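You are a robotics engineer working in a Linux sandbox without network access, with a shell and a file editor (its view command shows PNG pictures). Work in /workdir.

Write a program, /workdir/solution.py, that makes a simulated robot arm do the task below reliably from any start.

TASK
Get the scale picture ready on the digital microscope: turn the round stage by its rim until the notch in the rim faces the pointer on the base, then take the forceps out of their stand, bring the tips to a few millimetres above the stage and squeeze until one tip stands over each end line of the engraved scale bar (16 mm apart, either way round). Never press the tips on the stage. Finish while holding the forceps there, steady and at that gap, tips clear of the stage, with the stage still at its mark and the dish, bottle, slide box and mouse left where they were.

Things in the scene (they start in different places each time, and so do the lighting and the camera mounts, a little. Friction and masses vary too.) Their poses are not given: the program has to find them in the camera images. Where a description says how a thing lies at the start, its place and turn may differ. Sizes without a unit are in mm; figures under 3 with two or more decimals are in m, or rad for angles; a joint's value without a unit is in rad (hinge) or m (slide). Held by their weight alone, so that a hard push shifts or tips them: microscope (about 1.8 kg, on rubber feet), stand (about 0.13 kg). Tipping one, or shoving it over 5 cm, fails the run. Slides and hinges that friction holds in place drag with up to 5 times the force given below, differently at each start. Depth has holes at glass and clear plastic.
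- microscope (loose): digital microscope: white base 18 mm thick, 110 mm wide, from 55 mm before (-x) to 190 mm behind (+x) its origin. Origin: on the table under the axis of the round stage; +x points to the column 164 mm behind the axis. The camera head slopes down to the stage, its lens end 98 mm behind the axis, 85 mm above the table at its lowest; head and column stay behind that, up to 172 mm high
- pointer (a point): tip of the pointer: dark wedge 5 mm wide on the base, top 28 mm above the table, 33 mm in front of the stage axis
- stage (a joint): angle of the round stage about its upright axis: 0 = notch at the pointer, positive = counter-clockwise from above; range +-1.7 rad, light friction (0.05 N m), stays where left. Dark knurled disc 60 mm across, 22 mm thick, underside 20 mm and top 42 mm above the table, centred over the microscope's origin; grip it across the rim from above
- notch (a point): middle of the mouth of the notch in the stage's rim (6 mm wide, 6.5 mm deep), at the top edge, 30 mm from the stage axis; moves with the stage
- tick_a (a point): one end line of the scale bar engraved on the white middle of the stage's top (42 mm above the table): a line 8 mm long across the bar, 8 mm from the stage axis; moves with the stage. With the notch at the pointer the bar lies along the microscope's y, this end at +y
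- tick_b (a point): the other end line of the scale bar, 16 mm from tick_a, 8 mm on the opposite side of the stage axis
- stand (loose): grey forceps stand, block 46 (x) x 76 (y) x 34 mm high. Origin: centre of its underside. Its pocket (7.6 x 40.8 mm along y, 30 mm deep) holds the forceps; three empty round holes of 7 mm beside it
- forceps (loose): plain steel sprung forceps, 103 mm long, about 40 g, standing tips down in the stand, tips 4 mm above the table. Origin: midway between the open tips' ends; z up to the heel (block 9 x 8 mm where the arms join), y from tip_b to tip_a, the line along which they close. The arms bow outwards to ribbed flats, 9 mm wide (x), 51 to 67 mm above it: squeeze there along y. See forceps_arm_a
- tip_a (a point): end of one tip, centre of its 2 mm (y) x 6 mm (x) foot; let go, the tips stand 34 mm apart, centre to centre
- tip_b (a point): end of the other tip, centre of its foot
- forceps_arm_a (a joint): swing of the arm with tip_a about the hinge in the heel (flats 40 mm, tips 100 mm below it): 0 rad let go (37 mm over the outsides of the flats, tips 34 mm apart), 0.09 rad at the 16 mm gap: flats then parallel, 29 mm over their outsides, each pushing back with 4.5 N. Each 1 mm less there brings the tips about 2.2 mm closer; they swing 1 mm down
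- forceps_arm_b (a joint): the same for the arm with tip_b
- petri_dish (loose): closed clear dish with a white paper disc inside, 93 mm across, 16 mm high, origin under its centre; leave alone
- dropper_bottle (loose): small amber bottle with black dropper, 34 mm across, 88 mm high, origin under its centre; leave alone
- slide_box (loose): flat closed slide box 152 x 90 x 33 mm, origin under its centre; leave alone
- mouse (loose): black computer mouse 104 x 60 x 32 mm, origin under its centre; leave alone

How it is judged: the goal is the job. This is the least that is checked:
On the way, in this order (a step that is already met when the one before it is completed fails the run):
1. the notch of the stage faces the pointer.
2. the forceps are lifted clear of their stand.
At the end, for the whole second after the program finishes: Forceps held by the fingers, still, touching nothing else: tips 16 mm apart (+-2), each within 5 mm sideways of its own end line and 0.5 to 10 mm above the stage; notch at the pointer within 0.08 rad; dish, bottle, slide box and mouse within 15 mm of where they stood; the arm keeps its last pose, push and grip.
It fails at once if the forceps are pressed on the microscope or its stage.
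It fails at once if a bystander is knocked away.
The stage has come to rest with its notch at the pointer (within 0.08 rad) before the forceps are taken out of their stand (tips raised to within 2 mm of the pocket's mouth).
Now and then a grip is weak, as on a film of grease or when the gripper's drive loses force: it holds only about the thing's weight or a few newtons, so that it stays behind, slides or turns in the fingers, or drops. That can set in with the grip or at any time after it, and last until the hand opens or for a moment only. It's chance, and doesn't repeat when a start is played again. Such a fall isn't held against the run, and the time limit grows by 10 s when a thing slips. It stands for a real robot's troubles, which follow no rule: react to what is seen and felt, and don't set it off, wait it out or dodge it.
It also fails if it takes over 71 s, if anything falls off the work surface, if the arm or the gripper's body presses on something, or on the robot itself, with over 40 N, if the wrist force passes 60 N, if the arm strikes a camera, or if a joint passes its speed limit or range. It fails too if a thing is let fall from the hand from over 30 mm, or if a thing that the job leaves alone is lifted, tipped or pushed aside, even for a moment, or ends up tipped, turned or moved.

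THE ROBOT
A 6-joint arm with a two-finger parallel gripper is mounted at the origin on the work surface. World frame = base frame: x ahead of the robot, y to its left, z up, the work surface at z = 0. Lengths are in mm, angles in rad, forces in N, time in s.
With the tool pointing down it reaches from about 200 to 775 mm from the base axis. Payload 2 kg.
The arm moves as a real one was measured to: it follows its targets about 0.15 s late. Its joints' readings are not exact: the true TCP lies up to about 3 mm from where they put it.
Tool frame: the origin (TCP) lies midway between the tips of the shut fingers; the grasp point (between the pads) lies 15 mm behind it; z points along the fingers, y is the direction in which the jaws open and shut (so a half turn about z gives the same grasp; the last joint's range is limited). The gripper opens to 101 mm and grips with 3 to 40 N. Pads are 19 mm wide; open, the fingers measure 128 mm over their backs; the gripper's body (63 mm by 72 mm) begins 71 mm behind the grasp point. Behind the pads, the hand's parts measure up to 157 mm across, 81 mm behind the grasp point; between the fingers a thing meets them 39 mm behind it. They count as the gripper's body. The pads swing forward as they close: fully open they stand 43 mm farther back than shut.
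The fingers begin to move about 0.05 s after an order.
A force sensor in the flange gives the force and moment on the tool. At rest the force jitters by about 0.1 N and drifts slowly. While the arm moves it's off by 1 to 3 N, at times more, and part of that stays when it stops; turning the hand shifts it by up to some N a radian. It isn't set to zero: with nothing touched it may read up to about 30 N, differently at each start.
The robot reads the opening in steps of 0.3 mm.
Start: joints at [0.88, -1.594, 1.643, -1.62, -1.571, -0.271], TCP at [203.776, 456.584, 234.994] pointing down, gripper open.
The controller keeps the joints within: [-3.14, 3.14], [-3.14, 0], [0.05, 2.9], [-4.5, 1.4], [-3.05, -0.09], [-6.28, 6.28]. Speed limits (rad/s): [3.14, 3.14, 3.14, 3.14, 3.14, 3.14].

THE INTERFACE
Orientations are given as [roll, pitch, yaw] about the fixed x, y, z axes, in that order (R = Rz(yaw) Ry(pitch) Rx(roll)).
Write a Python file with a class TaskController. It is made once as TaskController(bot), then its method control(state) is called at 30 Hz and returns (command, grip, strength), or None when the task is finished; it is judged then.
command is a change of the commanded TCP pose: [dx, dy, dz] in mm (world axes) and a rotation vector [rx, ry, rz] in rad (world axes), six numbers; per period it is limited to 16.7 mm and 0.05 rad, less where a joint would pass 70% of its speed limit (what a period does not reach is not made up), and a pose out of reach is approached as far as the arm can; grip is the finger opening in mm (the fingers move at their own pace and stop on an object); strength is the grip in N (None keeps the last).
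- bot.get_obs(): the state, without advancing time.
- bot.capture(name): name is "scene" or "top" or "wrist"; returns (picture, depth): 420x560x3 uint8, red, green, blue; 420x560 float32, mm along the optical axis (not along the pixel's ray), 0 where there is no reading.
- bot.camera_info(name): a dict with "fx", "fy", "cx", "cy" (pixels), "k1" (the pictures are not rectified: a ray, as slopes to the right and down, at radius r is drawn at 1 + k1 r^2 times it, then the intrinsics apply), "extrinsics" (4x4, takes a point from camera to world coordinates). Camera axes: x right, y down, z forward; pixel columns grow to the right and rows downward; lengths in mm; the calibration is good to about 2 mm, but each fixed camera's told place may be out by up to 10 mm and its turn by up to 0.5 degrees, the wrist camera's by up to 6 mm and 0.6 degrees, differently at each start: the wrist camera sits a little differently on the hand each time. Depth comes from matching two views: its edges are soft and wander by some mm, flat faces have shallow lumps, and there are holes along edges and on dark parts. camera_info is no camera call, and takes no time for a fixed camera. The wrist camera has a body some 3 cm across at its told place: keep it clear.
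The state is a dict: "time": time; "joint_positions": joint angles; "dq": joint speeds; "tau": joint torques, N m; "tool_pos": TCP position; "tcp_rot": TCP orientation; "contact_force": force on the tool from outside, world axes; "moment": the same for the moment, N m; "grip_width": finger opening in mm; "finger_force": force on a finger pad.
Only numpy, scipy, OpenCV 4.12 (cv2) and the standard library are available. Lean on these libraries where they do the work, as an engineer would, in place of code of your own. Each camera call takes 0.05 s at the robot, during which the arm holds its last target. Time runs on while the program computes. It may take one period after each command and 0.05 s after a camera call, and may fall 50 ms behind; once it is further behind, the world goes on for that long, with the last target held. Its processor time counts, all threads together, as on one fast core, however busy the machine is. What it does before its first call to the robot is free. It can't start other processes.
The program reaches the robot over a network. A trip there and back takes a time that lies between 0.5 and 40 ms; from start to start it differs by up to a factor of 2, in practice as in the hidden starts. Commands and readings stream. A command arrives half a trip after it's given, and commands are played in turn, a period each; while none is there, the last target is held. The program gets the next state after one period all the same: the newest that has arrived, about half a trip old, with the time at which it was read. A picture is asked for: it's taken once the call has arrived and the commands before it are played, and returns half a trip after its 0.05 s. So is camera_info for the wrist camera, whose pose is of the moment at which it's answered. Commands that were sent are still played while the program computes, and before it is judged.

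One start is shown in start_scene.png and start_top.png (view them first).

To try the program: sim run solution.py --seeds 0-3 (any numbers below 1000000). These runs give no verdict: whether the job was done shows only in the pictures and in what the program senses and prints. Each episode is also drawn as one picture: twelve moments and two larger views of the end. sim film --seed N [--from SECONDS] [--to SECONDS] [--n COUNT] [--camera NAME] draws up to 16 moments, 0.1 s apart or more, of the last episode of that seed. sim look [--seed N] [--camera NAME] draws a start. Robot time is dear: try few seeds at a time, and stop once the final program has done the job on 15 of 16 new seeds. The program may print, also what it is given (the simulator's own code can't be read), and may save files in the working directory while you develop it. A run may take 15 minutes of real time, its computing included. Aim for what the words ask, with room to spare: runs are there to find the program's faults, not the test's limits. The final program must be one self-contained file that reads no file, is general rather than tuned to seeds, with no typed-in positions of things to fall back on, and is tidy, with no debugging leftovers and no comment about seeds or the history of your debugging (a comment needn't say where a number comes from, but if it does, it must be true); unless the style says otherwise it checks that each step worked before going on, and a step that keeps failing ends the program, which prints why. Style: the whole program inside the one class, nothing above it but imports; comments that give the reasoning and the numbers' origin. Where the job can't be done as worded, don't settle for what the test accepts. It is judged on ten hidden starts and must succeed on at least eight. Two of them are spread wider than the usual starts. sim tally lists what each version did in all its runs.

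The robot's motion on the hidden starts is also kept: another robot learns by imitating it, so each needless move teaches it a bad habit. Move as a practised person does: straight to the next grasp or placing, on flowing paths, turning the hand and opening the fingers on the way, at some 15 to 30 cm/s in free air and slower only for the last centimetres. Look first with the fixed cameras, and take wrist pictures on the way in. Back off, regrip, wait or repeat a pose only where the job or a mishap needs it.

View /workdir/start_scene.png

View /workdir/start_top.png

```bash
cd /workdir; ls -la; sim --help; sim run --help; sim look --help; sim film --help; nproc; python3 -V
```

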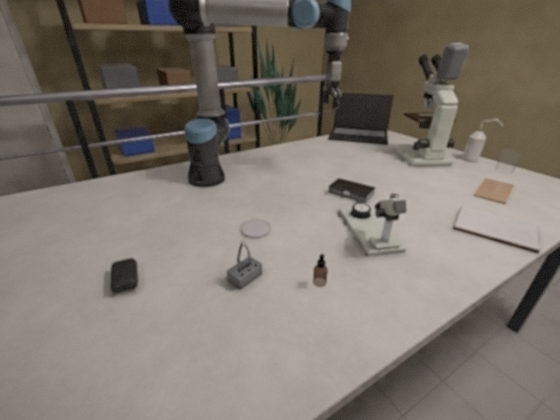

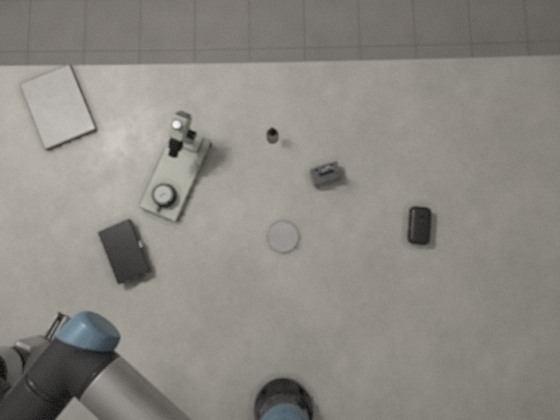

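```text
total 560
drwxr-xr-x  3 agent agent   4096 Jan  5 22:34 .
drwxr-xr-x 23 root  root    4096 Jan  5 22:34 ..
drwxr-xr-x  2 agent agent   4096 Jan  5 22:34 pics
-rw-r--r--  1 agent agent 280712 Jan  1  1970 start_scene.png
-rw-r--r--  1 agent agent 276618 Jan  1  1970 start_top.png
usage: sim [-h] {run,look,film,tally} ...

positional arguments:
  {run,look,film,tally}

options:
  -h, --help            show this help message and exit
usage: sim run [-h] [--seeds SEEDS] [--film] program

positional arguments:
  program

options:
  -h, --help     show this help message and exit
  --seeds SEEDS
  --film
usage: sim look [-h] [--seed SEED] [--camera CAMERA]

options:
  -h, --help       show this help message and exit
  --seed SEED
  --camera CAMERA
usage: sim film [-h] [--seed SEED] [--from START] [--to STOP] [--n N]
                [--camera CAMERA]

options:
  -h, --help       show this help message and exit
  --seed SEED
  --from START
  --to STOP
  --n N
  --camera CAMERA
4
Python 3.13.15
```

```bash
cd /workdir; mkdir -p d; cat > probe0.py <<'E'
import numpy as np, pickle, time, os
class TaskController:
    def __init__(s,bot): s.bot=bot
    def control(s,st):
        d={'st':st}
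        for n in ('top','scene','wrist'):
            d[n]=(*s.bot.capture(n), s.bot.camera_info(n))
            print(n,d[n][2])
        print(st)
        fn='d/p0_%d.pkl'%int(abs(d['top'][2]['extrinsics'][0][3])*1000)
        print(fn)
        pickle.dump(d,open(fn,'wb'))
        return None
E
sim run probe0.py --seeds 0-5; ls d pics; sim look --seed 0 --camera wrist; python3 -c "import matplotlib"
```

```text
seed 0: ran (1.54 s)
  peaks (forces smoothed over 0.04 s; joint_speed as a share of its limit): {'wrist_N': 0.03, 'joint_speed': 0.0}
  printed:
    top {'fx': 455.96966281806505, 'fy': 455.96966281806505, 'cx': 276.26257221418115, 'cy': 200.47776558967612, 'k1': 0.036932093715752644, 'extrinsics': array([[-1.01663308e-02, -9.90024505e-01,  1.40528021e-01,
             3.53295176e+02],
           [-9.99947122e-01,  9.84777507e-03, -2.96207513e-03,
             1.54234095e+01],
           [ 1.54863863e-03, -1.40550703e-01, -9.90072271e-01,
             1.21877256e+03],
           [ 0.00000000e+00,  0.00000000e+00,  0.00000000e+00,
             1.00000000e+00]])}
    scene {'fx': 299.1945429185743, 'fy': 299.1945429185743, 'cx': 278.62394240347464, 'cy': 213.78937476203313, 'k1': 0.011931074411438662, 'extrinsics': array([[ 5.32227685e-01,  4.55824978e-01, -7.13412420e-01,
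             1.11579495e+03],
           [ 8.46587244e-01, -2.81707268e-01,  4.51587260e-01,
            -3.64275607e+02],
           [ 4.87128872e-03, -8.44313097e-01, -5.35828019e-01,
             5.48875269e+02],
           [ 0.00000000e+00,  0.00000000e+00,  0.00000000e+00,
             1.00000000e+00]])}
    wrist {'fx': 329.1737103561815, 'fy': 329.1737103561815, 'cx': 279.58253588609244, 'cy': 203.0888031913805, 'k1': -0.037844864452335335, 'extrinsics': array([[ 9.12866694e-01, -3.79152921e-01, -1.51385145e-01,
             2.38142320e+02],
           [-4.08257747e-01, -8.47690611e-01, -3.38742145e-01,
             5.31871859e+02],
           [ 1.07307658e-04,  3.71030580e-01, -9.28620642e-01,
             4.07592809e+02],
           [ 0.00000000e+00,  0.00000000e+00,  0.00000000e+00,
             1.00000000e+00]])}
    {'time': 0.0, 'joint_positions': array([ 0.879672, -1.593912,  1.64346 , -1.620288, -1.5708  , -0.27138 ]), 'dq': array([ 1.23209223e-03, -8.96795228e-04, -2.45980236e-03, -1.12167129e-03,
           -1.90448257e-03,  7.53393145e-05]), 'tau': array([ 3.86957422e-03, -2.13661412e+01, -2.25297933e+01, -2.41731092e+00,
           -3.93125515e-03,  2.35160970e-03]), 'tool_pos': array([203.77265008, 456.55773251, 234.96895707]), 'tcp_rot': array([-3.14158109e+00,  5.52499843e-05,  1.15105200e+00]), 'contact_force': array([  4.99616714,   9.53935335, -15.97437966]), 'moment': array([ 0.22441318, -0.28683551, -0.09998869]), 'finger_force': 0.0, 'grip_width': 100.76400000000001}
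    d/p0_353295.pkl
seed 1: ran (1.55 s)
  peaks (forces smoothed over 0.04 s; joint_speed as a share of its limit): {'wrist_N': 0.03, 'joint_speed': 0.0}
  printed:
    top {'fx': 455.96966281806505, 'fy': 455.96966281806505, 'cx': 276.26257221418115, 'cy': 200.47776558967612, 'k1': 0.036932093715752644, 'extrinsics': array([[-2.01696288e-02, -9.88670680e-01,  1.48739611e-01,
             3.29953176e+02],
           [-9.99782816e-01,  2.07253126e-02,  2.18677877e-03,
             2.71872184e+01],
           [-5.24467899e-03, -1.48663201e-01, -9.88873979e-01,
             1.23730832e+03],
           [ 0.00000000e+00,  0.00000000e+00,  0.00000000e+00,
             1.00000000e+00]])}
    scene {'fx': 299.1945429185743, 'fy': 299.1945429185743, 'cx': 278.62394240347464, 'cy': 213.78937476203313, 'k1': 0.011931074411438662, 'extrinsics': array([[ 5.54962128e-01,  4.20675323e-01, -7.17669359e-01,
             1.12072730e+03],
           [ 8.31831281e-01, -2.71720142e-01,  4.83967855e-01,
            -3.86777455e+02],
           [ 8.58811375e-03, -8.65563653e-01, -5.00725281e-01,
             5.08228415e+02],
           [ 0.00000000e+00,  0.00000000e+00,  0.00000000e+00,
             1.00000000e+00]])}
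    wrist {'fx': 329.1737103561815, 'fy': 329.1737103561815, 'cx': 279.58253588609244, 'cy': 203.0888031913805, 'k1': -0.037844864452335335, 'extrinsics': array([[ 9.12866721e-01, -3.79152861e-01, -1.51385130e-01,
             2.38136873e+02],
           [-4.08257686e-01, -8.47690598e-01, -3.38742250e-01,
             5.31874167e+02],
           [ 1.07341762e-04,  3.71030669e-01, -9.28620606e-01,
             4.07587098e+02],
           [ 0.00000000e+00,  0.00000000e+00,  0.00000000e+00,
             1.00000000e+00]])}
    {'time': 0.0, 'joint_positions': array([ 0.879708, -1.593888,  1.643412, -1.620324, -1.570788, -0.271284]), 'dq': array([-0.00034834,  0.0002173 , -0.00212272, -0.00026561,  0.00249337,
            0.00206948]), 'tau': array([ 5.15063285e-03, -2.13738877e+01, -2.25268695e+01, -2.41643361e+00,
            2.59673449e-03,  5.48985297e-03]), 'tool_pos': array([203.77268045, 456.59125403, 234.98458864]), 'tcp_rot': array([-3.14158562e+00, -5.77018764e-06,  1.15099200e+00]), 'contact_force': array([ 1.40308502, -9.13926162, -4.12042715]), 'moment': array([-0.08756065,  0.04468039, -0.11297214]), 'finger_force': 0.0, 'grip_width': 100.76400000000001}
    d/p0_329953.pkl
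seed 2: ran (1.55 s)
  peaks (forces smoothed over 0.04 s; joint_speed as a share of its limit): {'wrist_N': 0.03, 'joint_speed': 0.0}
  printed:
    top {'fx': 455.96966281806505, 'fy': 455.96966281806505, 'cx': 276.26257221418115, 'cy': 200.47776558967612, 'k1': 0.036932093715752644, 'extrinsics': array([[ 1.13982033e-02, -9.89217655e-01,  1.46008601e-01,
             3.44726517e+02],
           [-9.99596591e-01, -1.50710016e-02, -2.40732093e-02,
             4.17488054e+01],
           [ 2.60141395e-02, -1.45675309e-01, -9.88990379e-01,
             1.24865639e+03],
           [ 0.00000000e+00,  0.00000000e+00,  0.00000000e+00,
             1.00000000e+00]])}
    scene {'fx': 299.1945429185743, 'fy': 299.1945429185743, 'cx': 278.62394240347464, 'cy': 213.78937476203313, 'k1': 0.011931074411438662, 'extrinsics': array([[ 5.19136351e-01,  4.45979246e-01, -7.29109019e-01,
             1.13322285e+03],
           [ 8.54474130e-01, -2.90052640e-01,  4.30979615e-01,
            -3.53508743e+02],
           [-1.92720320e-02, -8.46741979e-01, -5.31654597e-01,
             5.29757494e+02],
           [ 0.00000000e+00,  0.00000000e+00,  0.00000000e+00,
             1.00000000e+00]])}
    wrist {'fx': 329.1737103561815, 'fy': 329.1737103561815, 'cx': 279.58253588609244, 'cy': 203.0888031913805, 'k1': -0.037844864452335335, 'extrinsics': array([[ 9.12866694e-01, -3.79152921e-01, -1.51385145e-01,
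             2.38135681e+02],
           [-4.08257747e-01, -8.47690611e-01, -3.38742145e-01,
             5.31878005e+02],
           [ 1.07307658e-04,  3.71030580e-01, -9.28620642e-01,
             4.07582253e+02],
           [ 0.00000000e+00,  0.00000000e+00,  0.00000000e+00,
             1.00000000e+00]])}
    {'time': 0.0, 'joint_positions': array([ 0.879756, -1.593888,  1.643424, -1.620288, -1.570824, -0.27126 ]), 'dq': array([-0.00063334, -0.00120961,  0.00128224,  0.0006541 ,  0.00138597,
           -0.00160515]), 'tau': array([ 3.89079630e-03, -2.13790951e+01, -2.25300242e+01, -2.41742869e+00,
           -3.39521962e-03, -4.26674575e-03]), 'tool_pos': array([203.74966445, 456.58086784, 234.97509086]), 'tcp_rot': array([3.14157787e+00, 5.01208564e-05, 1.15101600e+00]), 'contact_force': array([ -0.37411625,  -3.44553273, -13.7207879 ]), 'moment': array([ 0.13180943,  0.1808295 , -0.04747061]), 'finger_force': 0.0, 'grip_width': 100.76400000000001}
    d/p0_344726.pkl
seed 3: ran (1.52 s)
  peaks (forces smoothed over 0.04 s; joint_speed as a share of its limit): {'wrist_N': 0.03, 'joint_speed': 0.0}
  printed:
    top {'fx': 455.96966281806505, 'fy': 455.96966281806505, 'cx': 276.26257221418115, 'cy': 200.47776558967612, 'k1': 0.036932093715752644, 'extrinsics': array([[ 2.34309125e-02, -9.93098005e-01,  1.14923216e-01,
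             3.58342292e+02],
           [-9.99711597e-01, -2.26699091e-02,  7.92453801e-03,
             2.59990448e+01],
           [-5.26454403e-03, -1.15075751e-01, -9.93342769e-01,
             1.24650088e+03],
           [ 0.00000000e+00,  0.00000000e+00,  0.00000000e+00,
             1.00000000e+00]])}
    scene {'fx': 299.1945429185743, 'fy': 299.1945429185743, 'cx': 278.62394240347464, 'cy': 213.78937476203313, 'k1': 0.011931074411438662, 'extrinsics': array([[ 5.27092347e-01,  4.51157753e-01, -7.20159940e-01,
             1.13434685e+03],
           [ 8.49785632e-01, -2.85972933e-01,  4.42813574e-01,
            -3.69433132e+02],
           [-6.16747292e-03, -8.45385216e-01, -5.34121521e-01,
             5.32243104e+02],
           [ 0.00000000e+00,  0.00000000e+00,  0.00000000e+00,
             1.00000000e+00]])}
    wrist {'fx': 329.1737103561815, 'fy': 329.1737103561815, 'cx': 279.58253588609244, 'cy': 203.0888031913805, 'k1': -0.037844864452335335, 'extrinsics': array([[ 9.12866682e-01, -3.79152989e-01, -1.51385048e-01,
             2.38141428e+02],
           [-4.08257774e-01, -8.47690559e-01, -3.38742241e-01,
             5.31875080e+02],
           [ 1.07457627e-04,  3.71030628e-01, -9.28620623e-01,
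             4.07588798e+02],
           [ 0.00000000e+00,  0.00000000e+00,  0.00000000e+00,
             1.00000000e+00]])}
    {'time': 0.0, 'joint_positions': array([ 0.87972 , -1.593888,  1.643388, -1.6203  , -1.57074 , -0.271296]), 'dq': array([-1.00972002e-03,  9.56320811e-04,  7.90056198e-05,  1.10903767e-03,
           -4.50332937e-04, -1.06845324e-03]), 'tau': array([-1.05356868e-03, -2.13878439e+01, -2.25313551e+01, -2.41080108e+00,
           -6.07542648e-04, -8.58553583e-04]), 'tool_pos': array([203.75516309, 456.60426093, 234.99398563]), 'tcp_rot': array([-3.14153937e+00, -1.86333245e-05,  1.15101600e+00]), 'contact_force': array([4.51634486, 0.02061662, 0.49750844]), 'moment': array([-0.00466479, -0.05859882, -0.0240827 ]), 'finger_force': 0.0, 'grip_width': 100.76400000000001}
    d/p0_358342.pkl
seed 4: ran (1.54 s)
  peaks (forces smoothed over 0.04 s; joint_speed as a share of its limit): {'wrist_N': 0.03, 'joint_speed': 0.0}
  printed:
    top {'fx': 455.96966281806505, 'fy': 455.96966281806505, 'cx': 276.26257221418115, 'cy': 200.47776558967612, 'k1': 0.036932093715752644, 'extrinsics': array([[ 1.05282324e-02, -9.88199167e-01,  1.52812184e-01,
             3.33321587e+02],
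           [-9.99803912e-01, -7.83988205e-03,  1.81844338e-02,
             1.42791393e+01],
           [-1.67718129e-02, -1.52973669e-01, -9.88087933e-01,
             1.23663017e+03],
           [ 0.00000000e+00,  0.00000000e+00,  0.00000000e+00,
             1.00000000e+00]])}
    scene {'fx': 299.1945429185743, 'fy': 299.1945429185743, 'cx': 278.62394240347464, 'cy': 213.78937476203313, 'k1': 0.011931074411438662, 'extrinsics': array([[ 5.20999196e-01,  4.26332078e-01, -7.39459801e-01,
             1.13058823e+03],
           [ 8.53450558e-01, -2.73886493e-01,  4.43405384e-01,
            -3.45654398e+02],
           [-1.34901132e-02, -8.62106228e-01, -5.06547993e-01,
             5.35745283e+02],
           [ 0.00000000e+00,  0.00000000e+00,  0.00000000e+00,
             1.00000000e+00]])}
    wrist {'fx': 329.1737103561815, 'fy': 329.1737103561815, 'cx': 279.58253588609244, 'cy': 203.0888031913805, 'k1': -0.037844864452335335, 'extrinsics': array([[ 9.12866710e-01, -3.79152841e-01, -1.51385246e-01,
             2.38134337e+02],
           [-4.08257710e-01, -8.47690585e-01, -3.38742254e-01,
             5.31873114e+02],
           [ 1.07240553e-04,  3.71030721e-01, -9.28620586e-01,
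             4.07586793e+02],
           [ 0.00000000e+00,  0.00000000e+00,  0.00000000e+00,
             1.00000000e+00]])}
    {'time': 0.0, 'joint_positions': array([ 0.87972 , -1.593888,  1.643424, -1.620264, -1.570788, -0.271308]), 'dq': array([-0.00016054,  0.00035561, -0.00082117, -0.00119064, -0.00105369,
            0.00061898]), 'tau': array([ 2.86055312e-03, -2.13836786e+01, -2.25313815e+01, -2.41508601e+00,
           -8.67835404e-03, -3.24409334e-03]), 'tool_pos': array([203.75174844, 456.5750171 , 234.97269119]), 'tcp_rot': array([-3.14156632e+00,  6.35959689e-05,  1.15102800e+00]), 'contact_force': array([-11.2841405 ,  -0.97905695,  -3.39300725]), 'moment': array([ 0.00947407,  0.3497767 , -0.11547468]), 'finger_force': 0.0, 'grip_width': 100.76400000000001}
    d/p0_333321.pkl
seed 5: ran (1.54 s)
  peaks (forces smoothed over 0.04 s; joint_speed as a share of its limit): {'wrist_N': 0.03, 'joint_speed': 0.0}
  printed:
    top {'fx': 455.96966281806505, 'fy': 455.96966281806505, 'cx': 276.26257221418115, 'cy': 200.47776558967612, 'k1': 0.036932093715752644, 'extrinsics': array([[-1.87405812e-02, -9.90503378e-01,  1.36205169e-01,
             3.43799723e+02],
           [-9.99685670e-01,  1.62941503e-02, -1.90541930e-02,
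             3.71261738e+01],
           [ 1.66538950e-02, -1.36519442e-01, -9.90497395e-01,
             1.22649227e+03],
           [ 0.00000000e+00,  0.00000000e+00,  0.00000000e+00,
             1.00000000e+00]])}
    scene {'fx': 299.1945429185743, 'fy': 299.1945429185743, 'cx': 278.62394240347464, 'cy': 213.78937476203313, 'k1': 0.011931074411438662, 'extrinsics': array([[ 5.35931647e-01,  4.46718141e-01, -7.16393866e-01,
             1.12414364e+03],
           [ 8.44139708e-01, -2.69127624e-01,  4.63679281e-01,
            -3.74670272e+02],
           [ 1.43325673e-02, -8.53236910e-01, -5.21326532e-01,
             5.34593108e+02],
           [ 0.00000000e+00,  0.00000000e+00,  0.00000000e+00,
             1.00000000e+00]])}
    wrist {'fx': 329.1737103561815, 'fy': 329.1737103561815, 'cx': 279.58253588609244, 'cy': 203.0888031913805, 'k1': -0.037844864452335335, 'extrinsics': array([[ 9.12866694e-01, -3.79152921e-01, -1.51385145e-01,
             2.38139621e+02],
           [-4.08257747e-01, -8.47690611e-01, -3.38742145e-01,
             5.31876927e+02],
           [ 1.07307658e-04,  3.71030580e-01, -9.28620642e-01,
             4.07585672e+02],
           [ 0.00000000e+00,  0.00000000e+00,  0.00000000e+00,
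             1.00000000e+00]])}
    {'time': 0.0, 'joint_positions': array([ 0.87972 , -1.593924,  1.643412, -1.620348, -1.570776, -0.271344]), 'dq': array([ 7.10260766e-04,  2.22642190e-03, -1.28531884e-03, -2.21032424e-03,
            7.05528111e-04,  3.94054738e-05]), 'tau': array([ 3.44488812e-03, -2.13945058e+01, -2.25372986e+01, -2.41236320e+00,
           -1.02638916e-02,  2.73891381e-03]), 'tool_pos': array([203.76756705, 456.6004203 , 235.00433054]), 'tcp_rot': array([-3.14159014e+00, -6.67916203e-05,  1.15106400e+00]), 'contact_force': array([  2.15659141, -11.21060878,  -2.20153553]), 'moment': array([-0.68699723, -0.22437561,  0.45848479]), 'finger_force': 0.0, 'grip_width': 100.76400000000001}
    d/p0_343799.pkl
6 run
d:
p0_329953.pkl
p0_333321.pkl
p0_343799.pkl
p0_344726.pkl
p0_353295.pkl
p0_358342.pkl

pics:
picture: /workdir/pics/look_1.png
Traceback (most recent call last):
  File "<string>", line 1, in <module>
    import matplotlib
ModuleNotFoundError: No module named 'matplotlib'
```

```bash
cd /workdir; i=0; for f in 353295 329953 344726 358342 333321 343799; do mv d/p0_$f.pkl d/s$i.pkl; i=$((i+1)); done
cat > u.py <<'E'
import numpy as np, cv2, pickle
from scipy.spatial.transform import Rotation as Ro
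np.set_printoptions(precision=3,suppress=True,linewidth=150)
def cloud(dep,ci):
    v,u=np.mgrid[:420,:560]
    x=(u-ci['cx'])/ci['fx'];y=(v-ci['cy'])/ci['fy'];a,b=x,y
    for _ in range(6):
        f=1+ci['k1']*(a*a+b*b);a=x/f;b=y/f
    P=np.stack([a*dep,b*dep,dep],-1);E=ci['extrinsics']
    return P@E[:3,:3].T+E[:3,3]
def hm(dep,ci,lo=-10,hi=110):
    z=cloud(dep,ci)[...,2]
    c=cv2.applyColorMap(np.clip((z-lo)/(hi-lo)*255,0,255).astype('u1'),cv2.COLORMAP_TURBO);c[dep==0]=0
    return c
E
python3 -c "
from u import *
rows=[]
for i in range(6):
    d=pickle.load(open(f'd/s{i}.pkl','rb'))
    rows.append(np.hstack([d['top'][0][...,::-1],hm(*d['top'][1:]),hm(*d['scene'][1:])]))
cv2.imwrite('a.png',np.vstack(rows[:3]));cv2.imwrite('b.png',np.vstack(rows[3:]))
st=d['st'];T=np.eye(4);T[:3,:3]=Ro.from_euler('xyz',st['tcp_rot']).as_matrix();T[:3,3]=st['tool_pos']
print(np.linalg.inv(T)@d['wrist'][2]['extrinsics'])
cv2.imwrite('c.png',np.hstack([d['wrist'][0][...,::-1],hm(*d['wrist'][1:],0,400)]))
"
```

View /workdir/a.png

View /workdir/b.png

View /workdir/c.png

```text
[[  -0.001   -0.929   -0.371   82.761]
 [   1.      -0.001   -0.       0.712]
 [  -0.      -0.371    0.929 -172.576]
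 [   0.       0.       0.       1.   ]]
```

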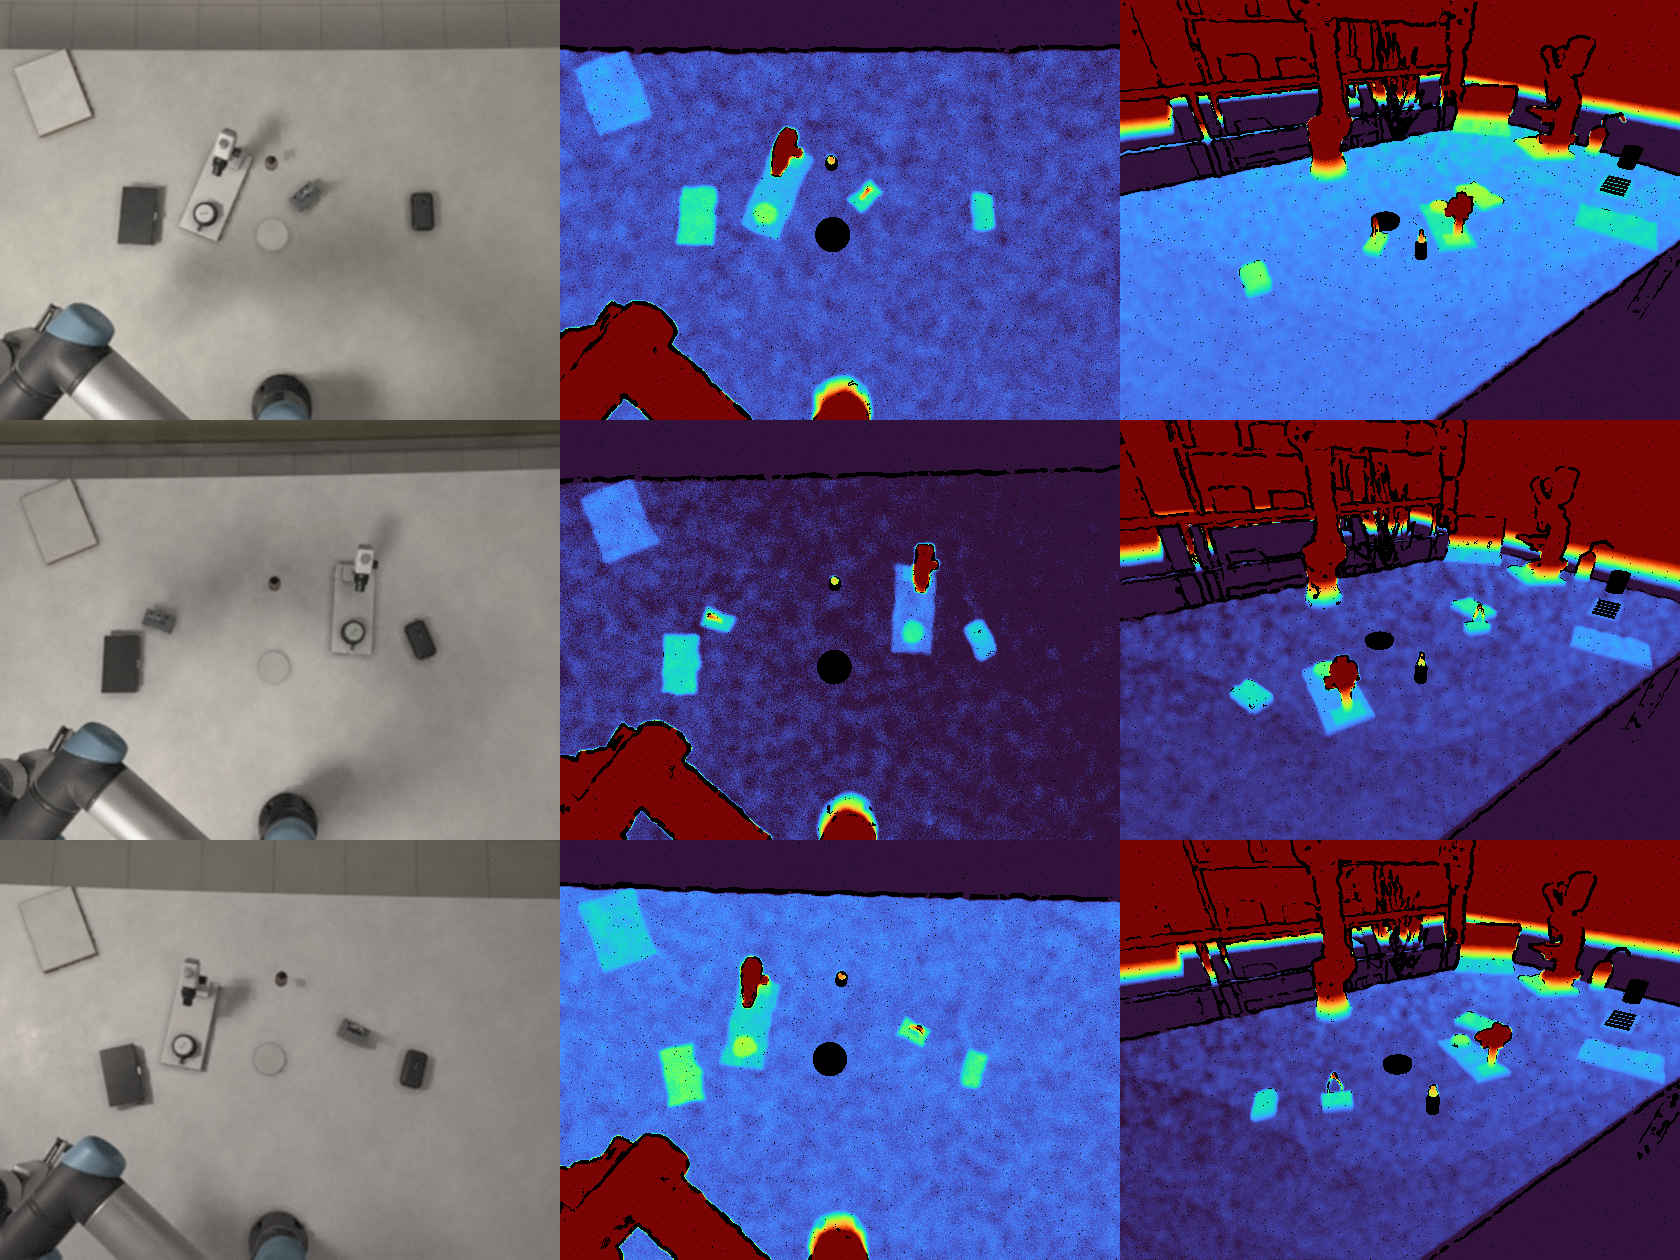

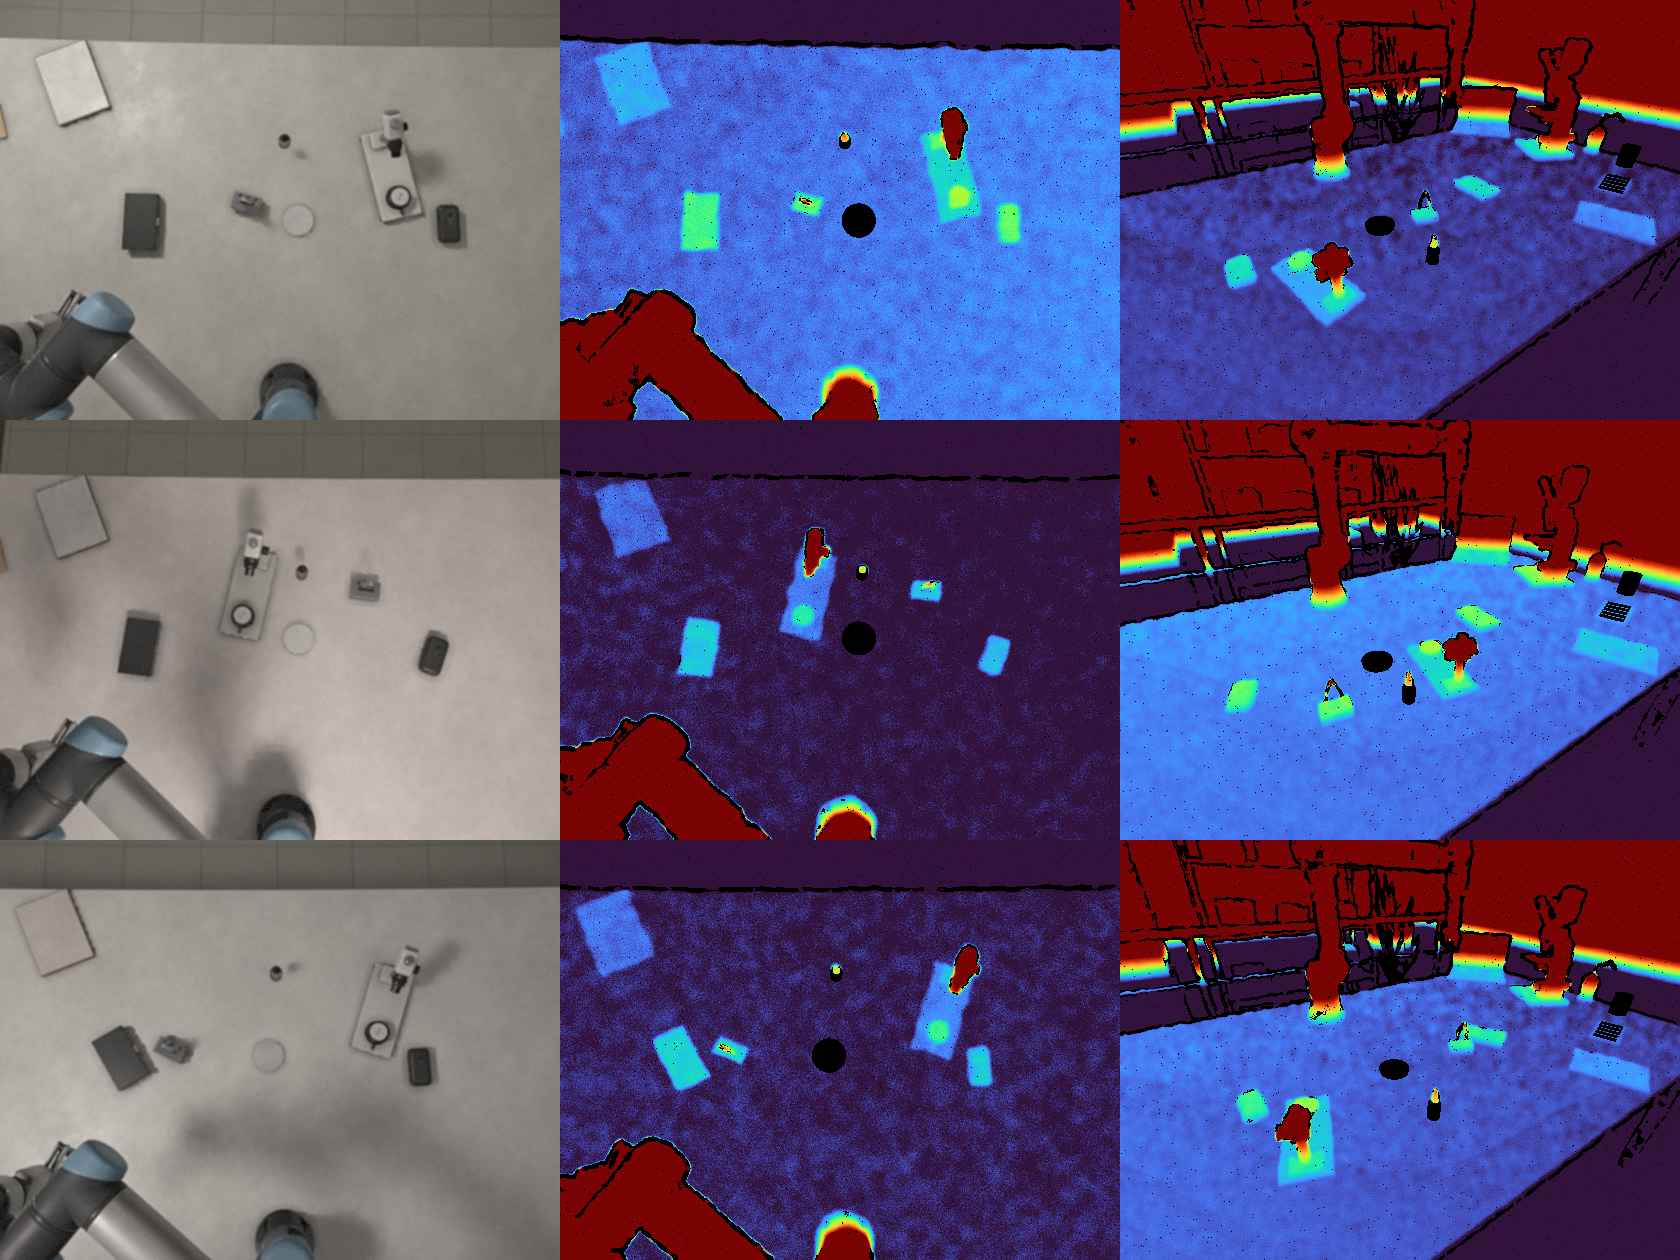

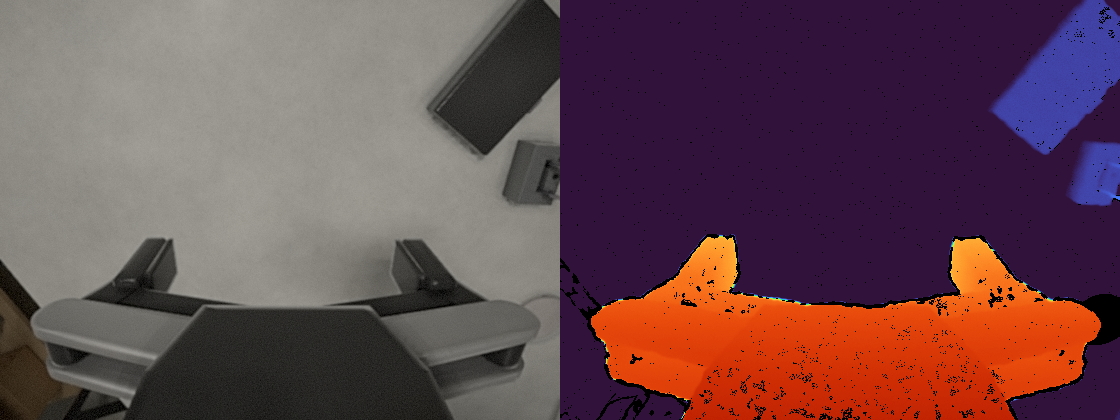

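```bash
cd /workdir; cat >> u.py <<'E'
def TT(st):
    T=np.eye(4);T[:3,:3]=Ro.from_euler('xyz',st['tcp_rot']).as_matrix();T[:3,3]=st['tool_pos'];return T
def toolci(ci,st):
    c=dict(ci);c['extrinsics']=np.linalg.inv(TT(st))@ci['extrinsics'];return c
def cm(z,lo,hi,m=None):
    c=cv2.applyColorMap(np.clip((z-lo)/(hi-lo)*255,0,255).astype('u1'),cv2.COLORMAP_TURBO)
    if m is not None:c[m]=0
    return c
E
python3 -c "
from u import *
rows=[]
for i in range(6):
    d=pickle.load(open(f'd/s{i}.pkl','rb'))
    im,dep,ci=d['wrist'];P=cloud(dep,toolci(ci,d['st']))
    rows.append(np.hstack([im[210:,:,::-1],cm(P[...,0],-15,35,dep==0)[210:],cm(P[...,2],-100,-30,dep==0)[210:]]))
    for sg in (-1,1):
        m=(dep>0)&(P[...,2]<-30)&(P[...,2]>-62)&(P[...,1]*sg>35)
        print(i,sg,np.percentile(P[m],[2,50,98],axis=0).T.ravel())
    W=cloud(dep,ci);m=(dep>0)&(abs(W[...,2])<15);W=W[m];A=np.c_[W[:,:2]-d['st']['tool_pos'][:2],np.ones(len(W))];c=np.linalg.lstsq(A,W[:,2])[0];print(c*[1000,1000,1],(A@c-W[:,2]).std())
    Q=P[340:410,220:340][dep[340:410,220:340]>0];A=np.c_[Q[:,1:]-[0,-80],np.ones(len(Q))];c=np.linalg.lstsq(A,Q[:,0])[0];print('plate',c,(A@c-Q[:,0]).std())
cv2.imwrite('a.png',np.vstack(rows))
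"
```

View /workdir/a.png

```text
0 -1 [-24.349   3.585   7.202 -76.611 -49.047 -46.942 -61.698 -54.392 -35.532]
0 1 [-26.753   3.124   7.533  52.83   54.434  85.136 -61.799 -54.745 -37.36 ]
[-12.776  -4.267  -0.279] 2.223352663540707
plate [ 0.004 -0.009 10.17 ] 0.5484898956036562
1 -1 [-25.456   4.614   8.376 -82.686 -54.35  -52.478 -61.699 -54.407 -36.025]
1 1 [-23.133   5.786   8.474  46.8    49.204  72.588 -61.736 -54.558 -37.621]
[-8.593 -5.83   0.479] 1.3592841853994468
plate [ 0.003 -0.009 11.268] 0.5248278689182315
2 -1 [-24.762   2.753   6.06  -76.341 -49.8   -47.882 -61.54  -53.593 -36.722]
2 1 [-24.282   2.401   5.429  51.882  53.65   83.659 -61.628 -53.418 -36.263]
[ 0.071 -6.411 -2.744] 1.662328862050099
plate [-0.002 -0.004  8.731] 0.5454279228674594
3 -1 [-20.772   7.796  11.095 -79.983 -50.63  -48.457 -61.671 -54.755 -36.234]
3 1 [-19.68    7.168  10.822  50.99   52.84   81.123 -61.708 -54.64  -37.144]
[-10.526  -5.305  -0.039] 1.3972589585434008
plate [-0.    -0.009 13.759] 0.5410535017454771
4 -1 [-19.052   8.5    11.244 -87.362 -50.34  -48.523 -61.675 -52.264 -36.076]
4 1 [-20.053   9.045  11.683  50.506  52.736  93.128 -61.592 -51.766 -35.751]
[-8.099 -7.065 -4.969] 2.0776772614967927
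plate [ 0.003 -0.012 14.067] 0.5372746516020837
5 -1 [-14.381  11.654  14.674 -83.291 -48.756 -46.957 -61.54  -52.326 -37.087]
5 1 [-10.004  10.943  13.98   52.402  53.838  78.43  -61.666 -52.187 -36.232]
[-3.065 -4.243 -4.632] 1.7382929968279235
plate [-0.004 -0.004 17.145] 0.5322444603408379
```

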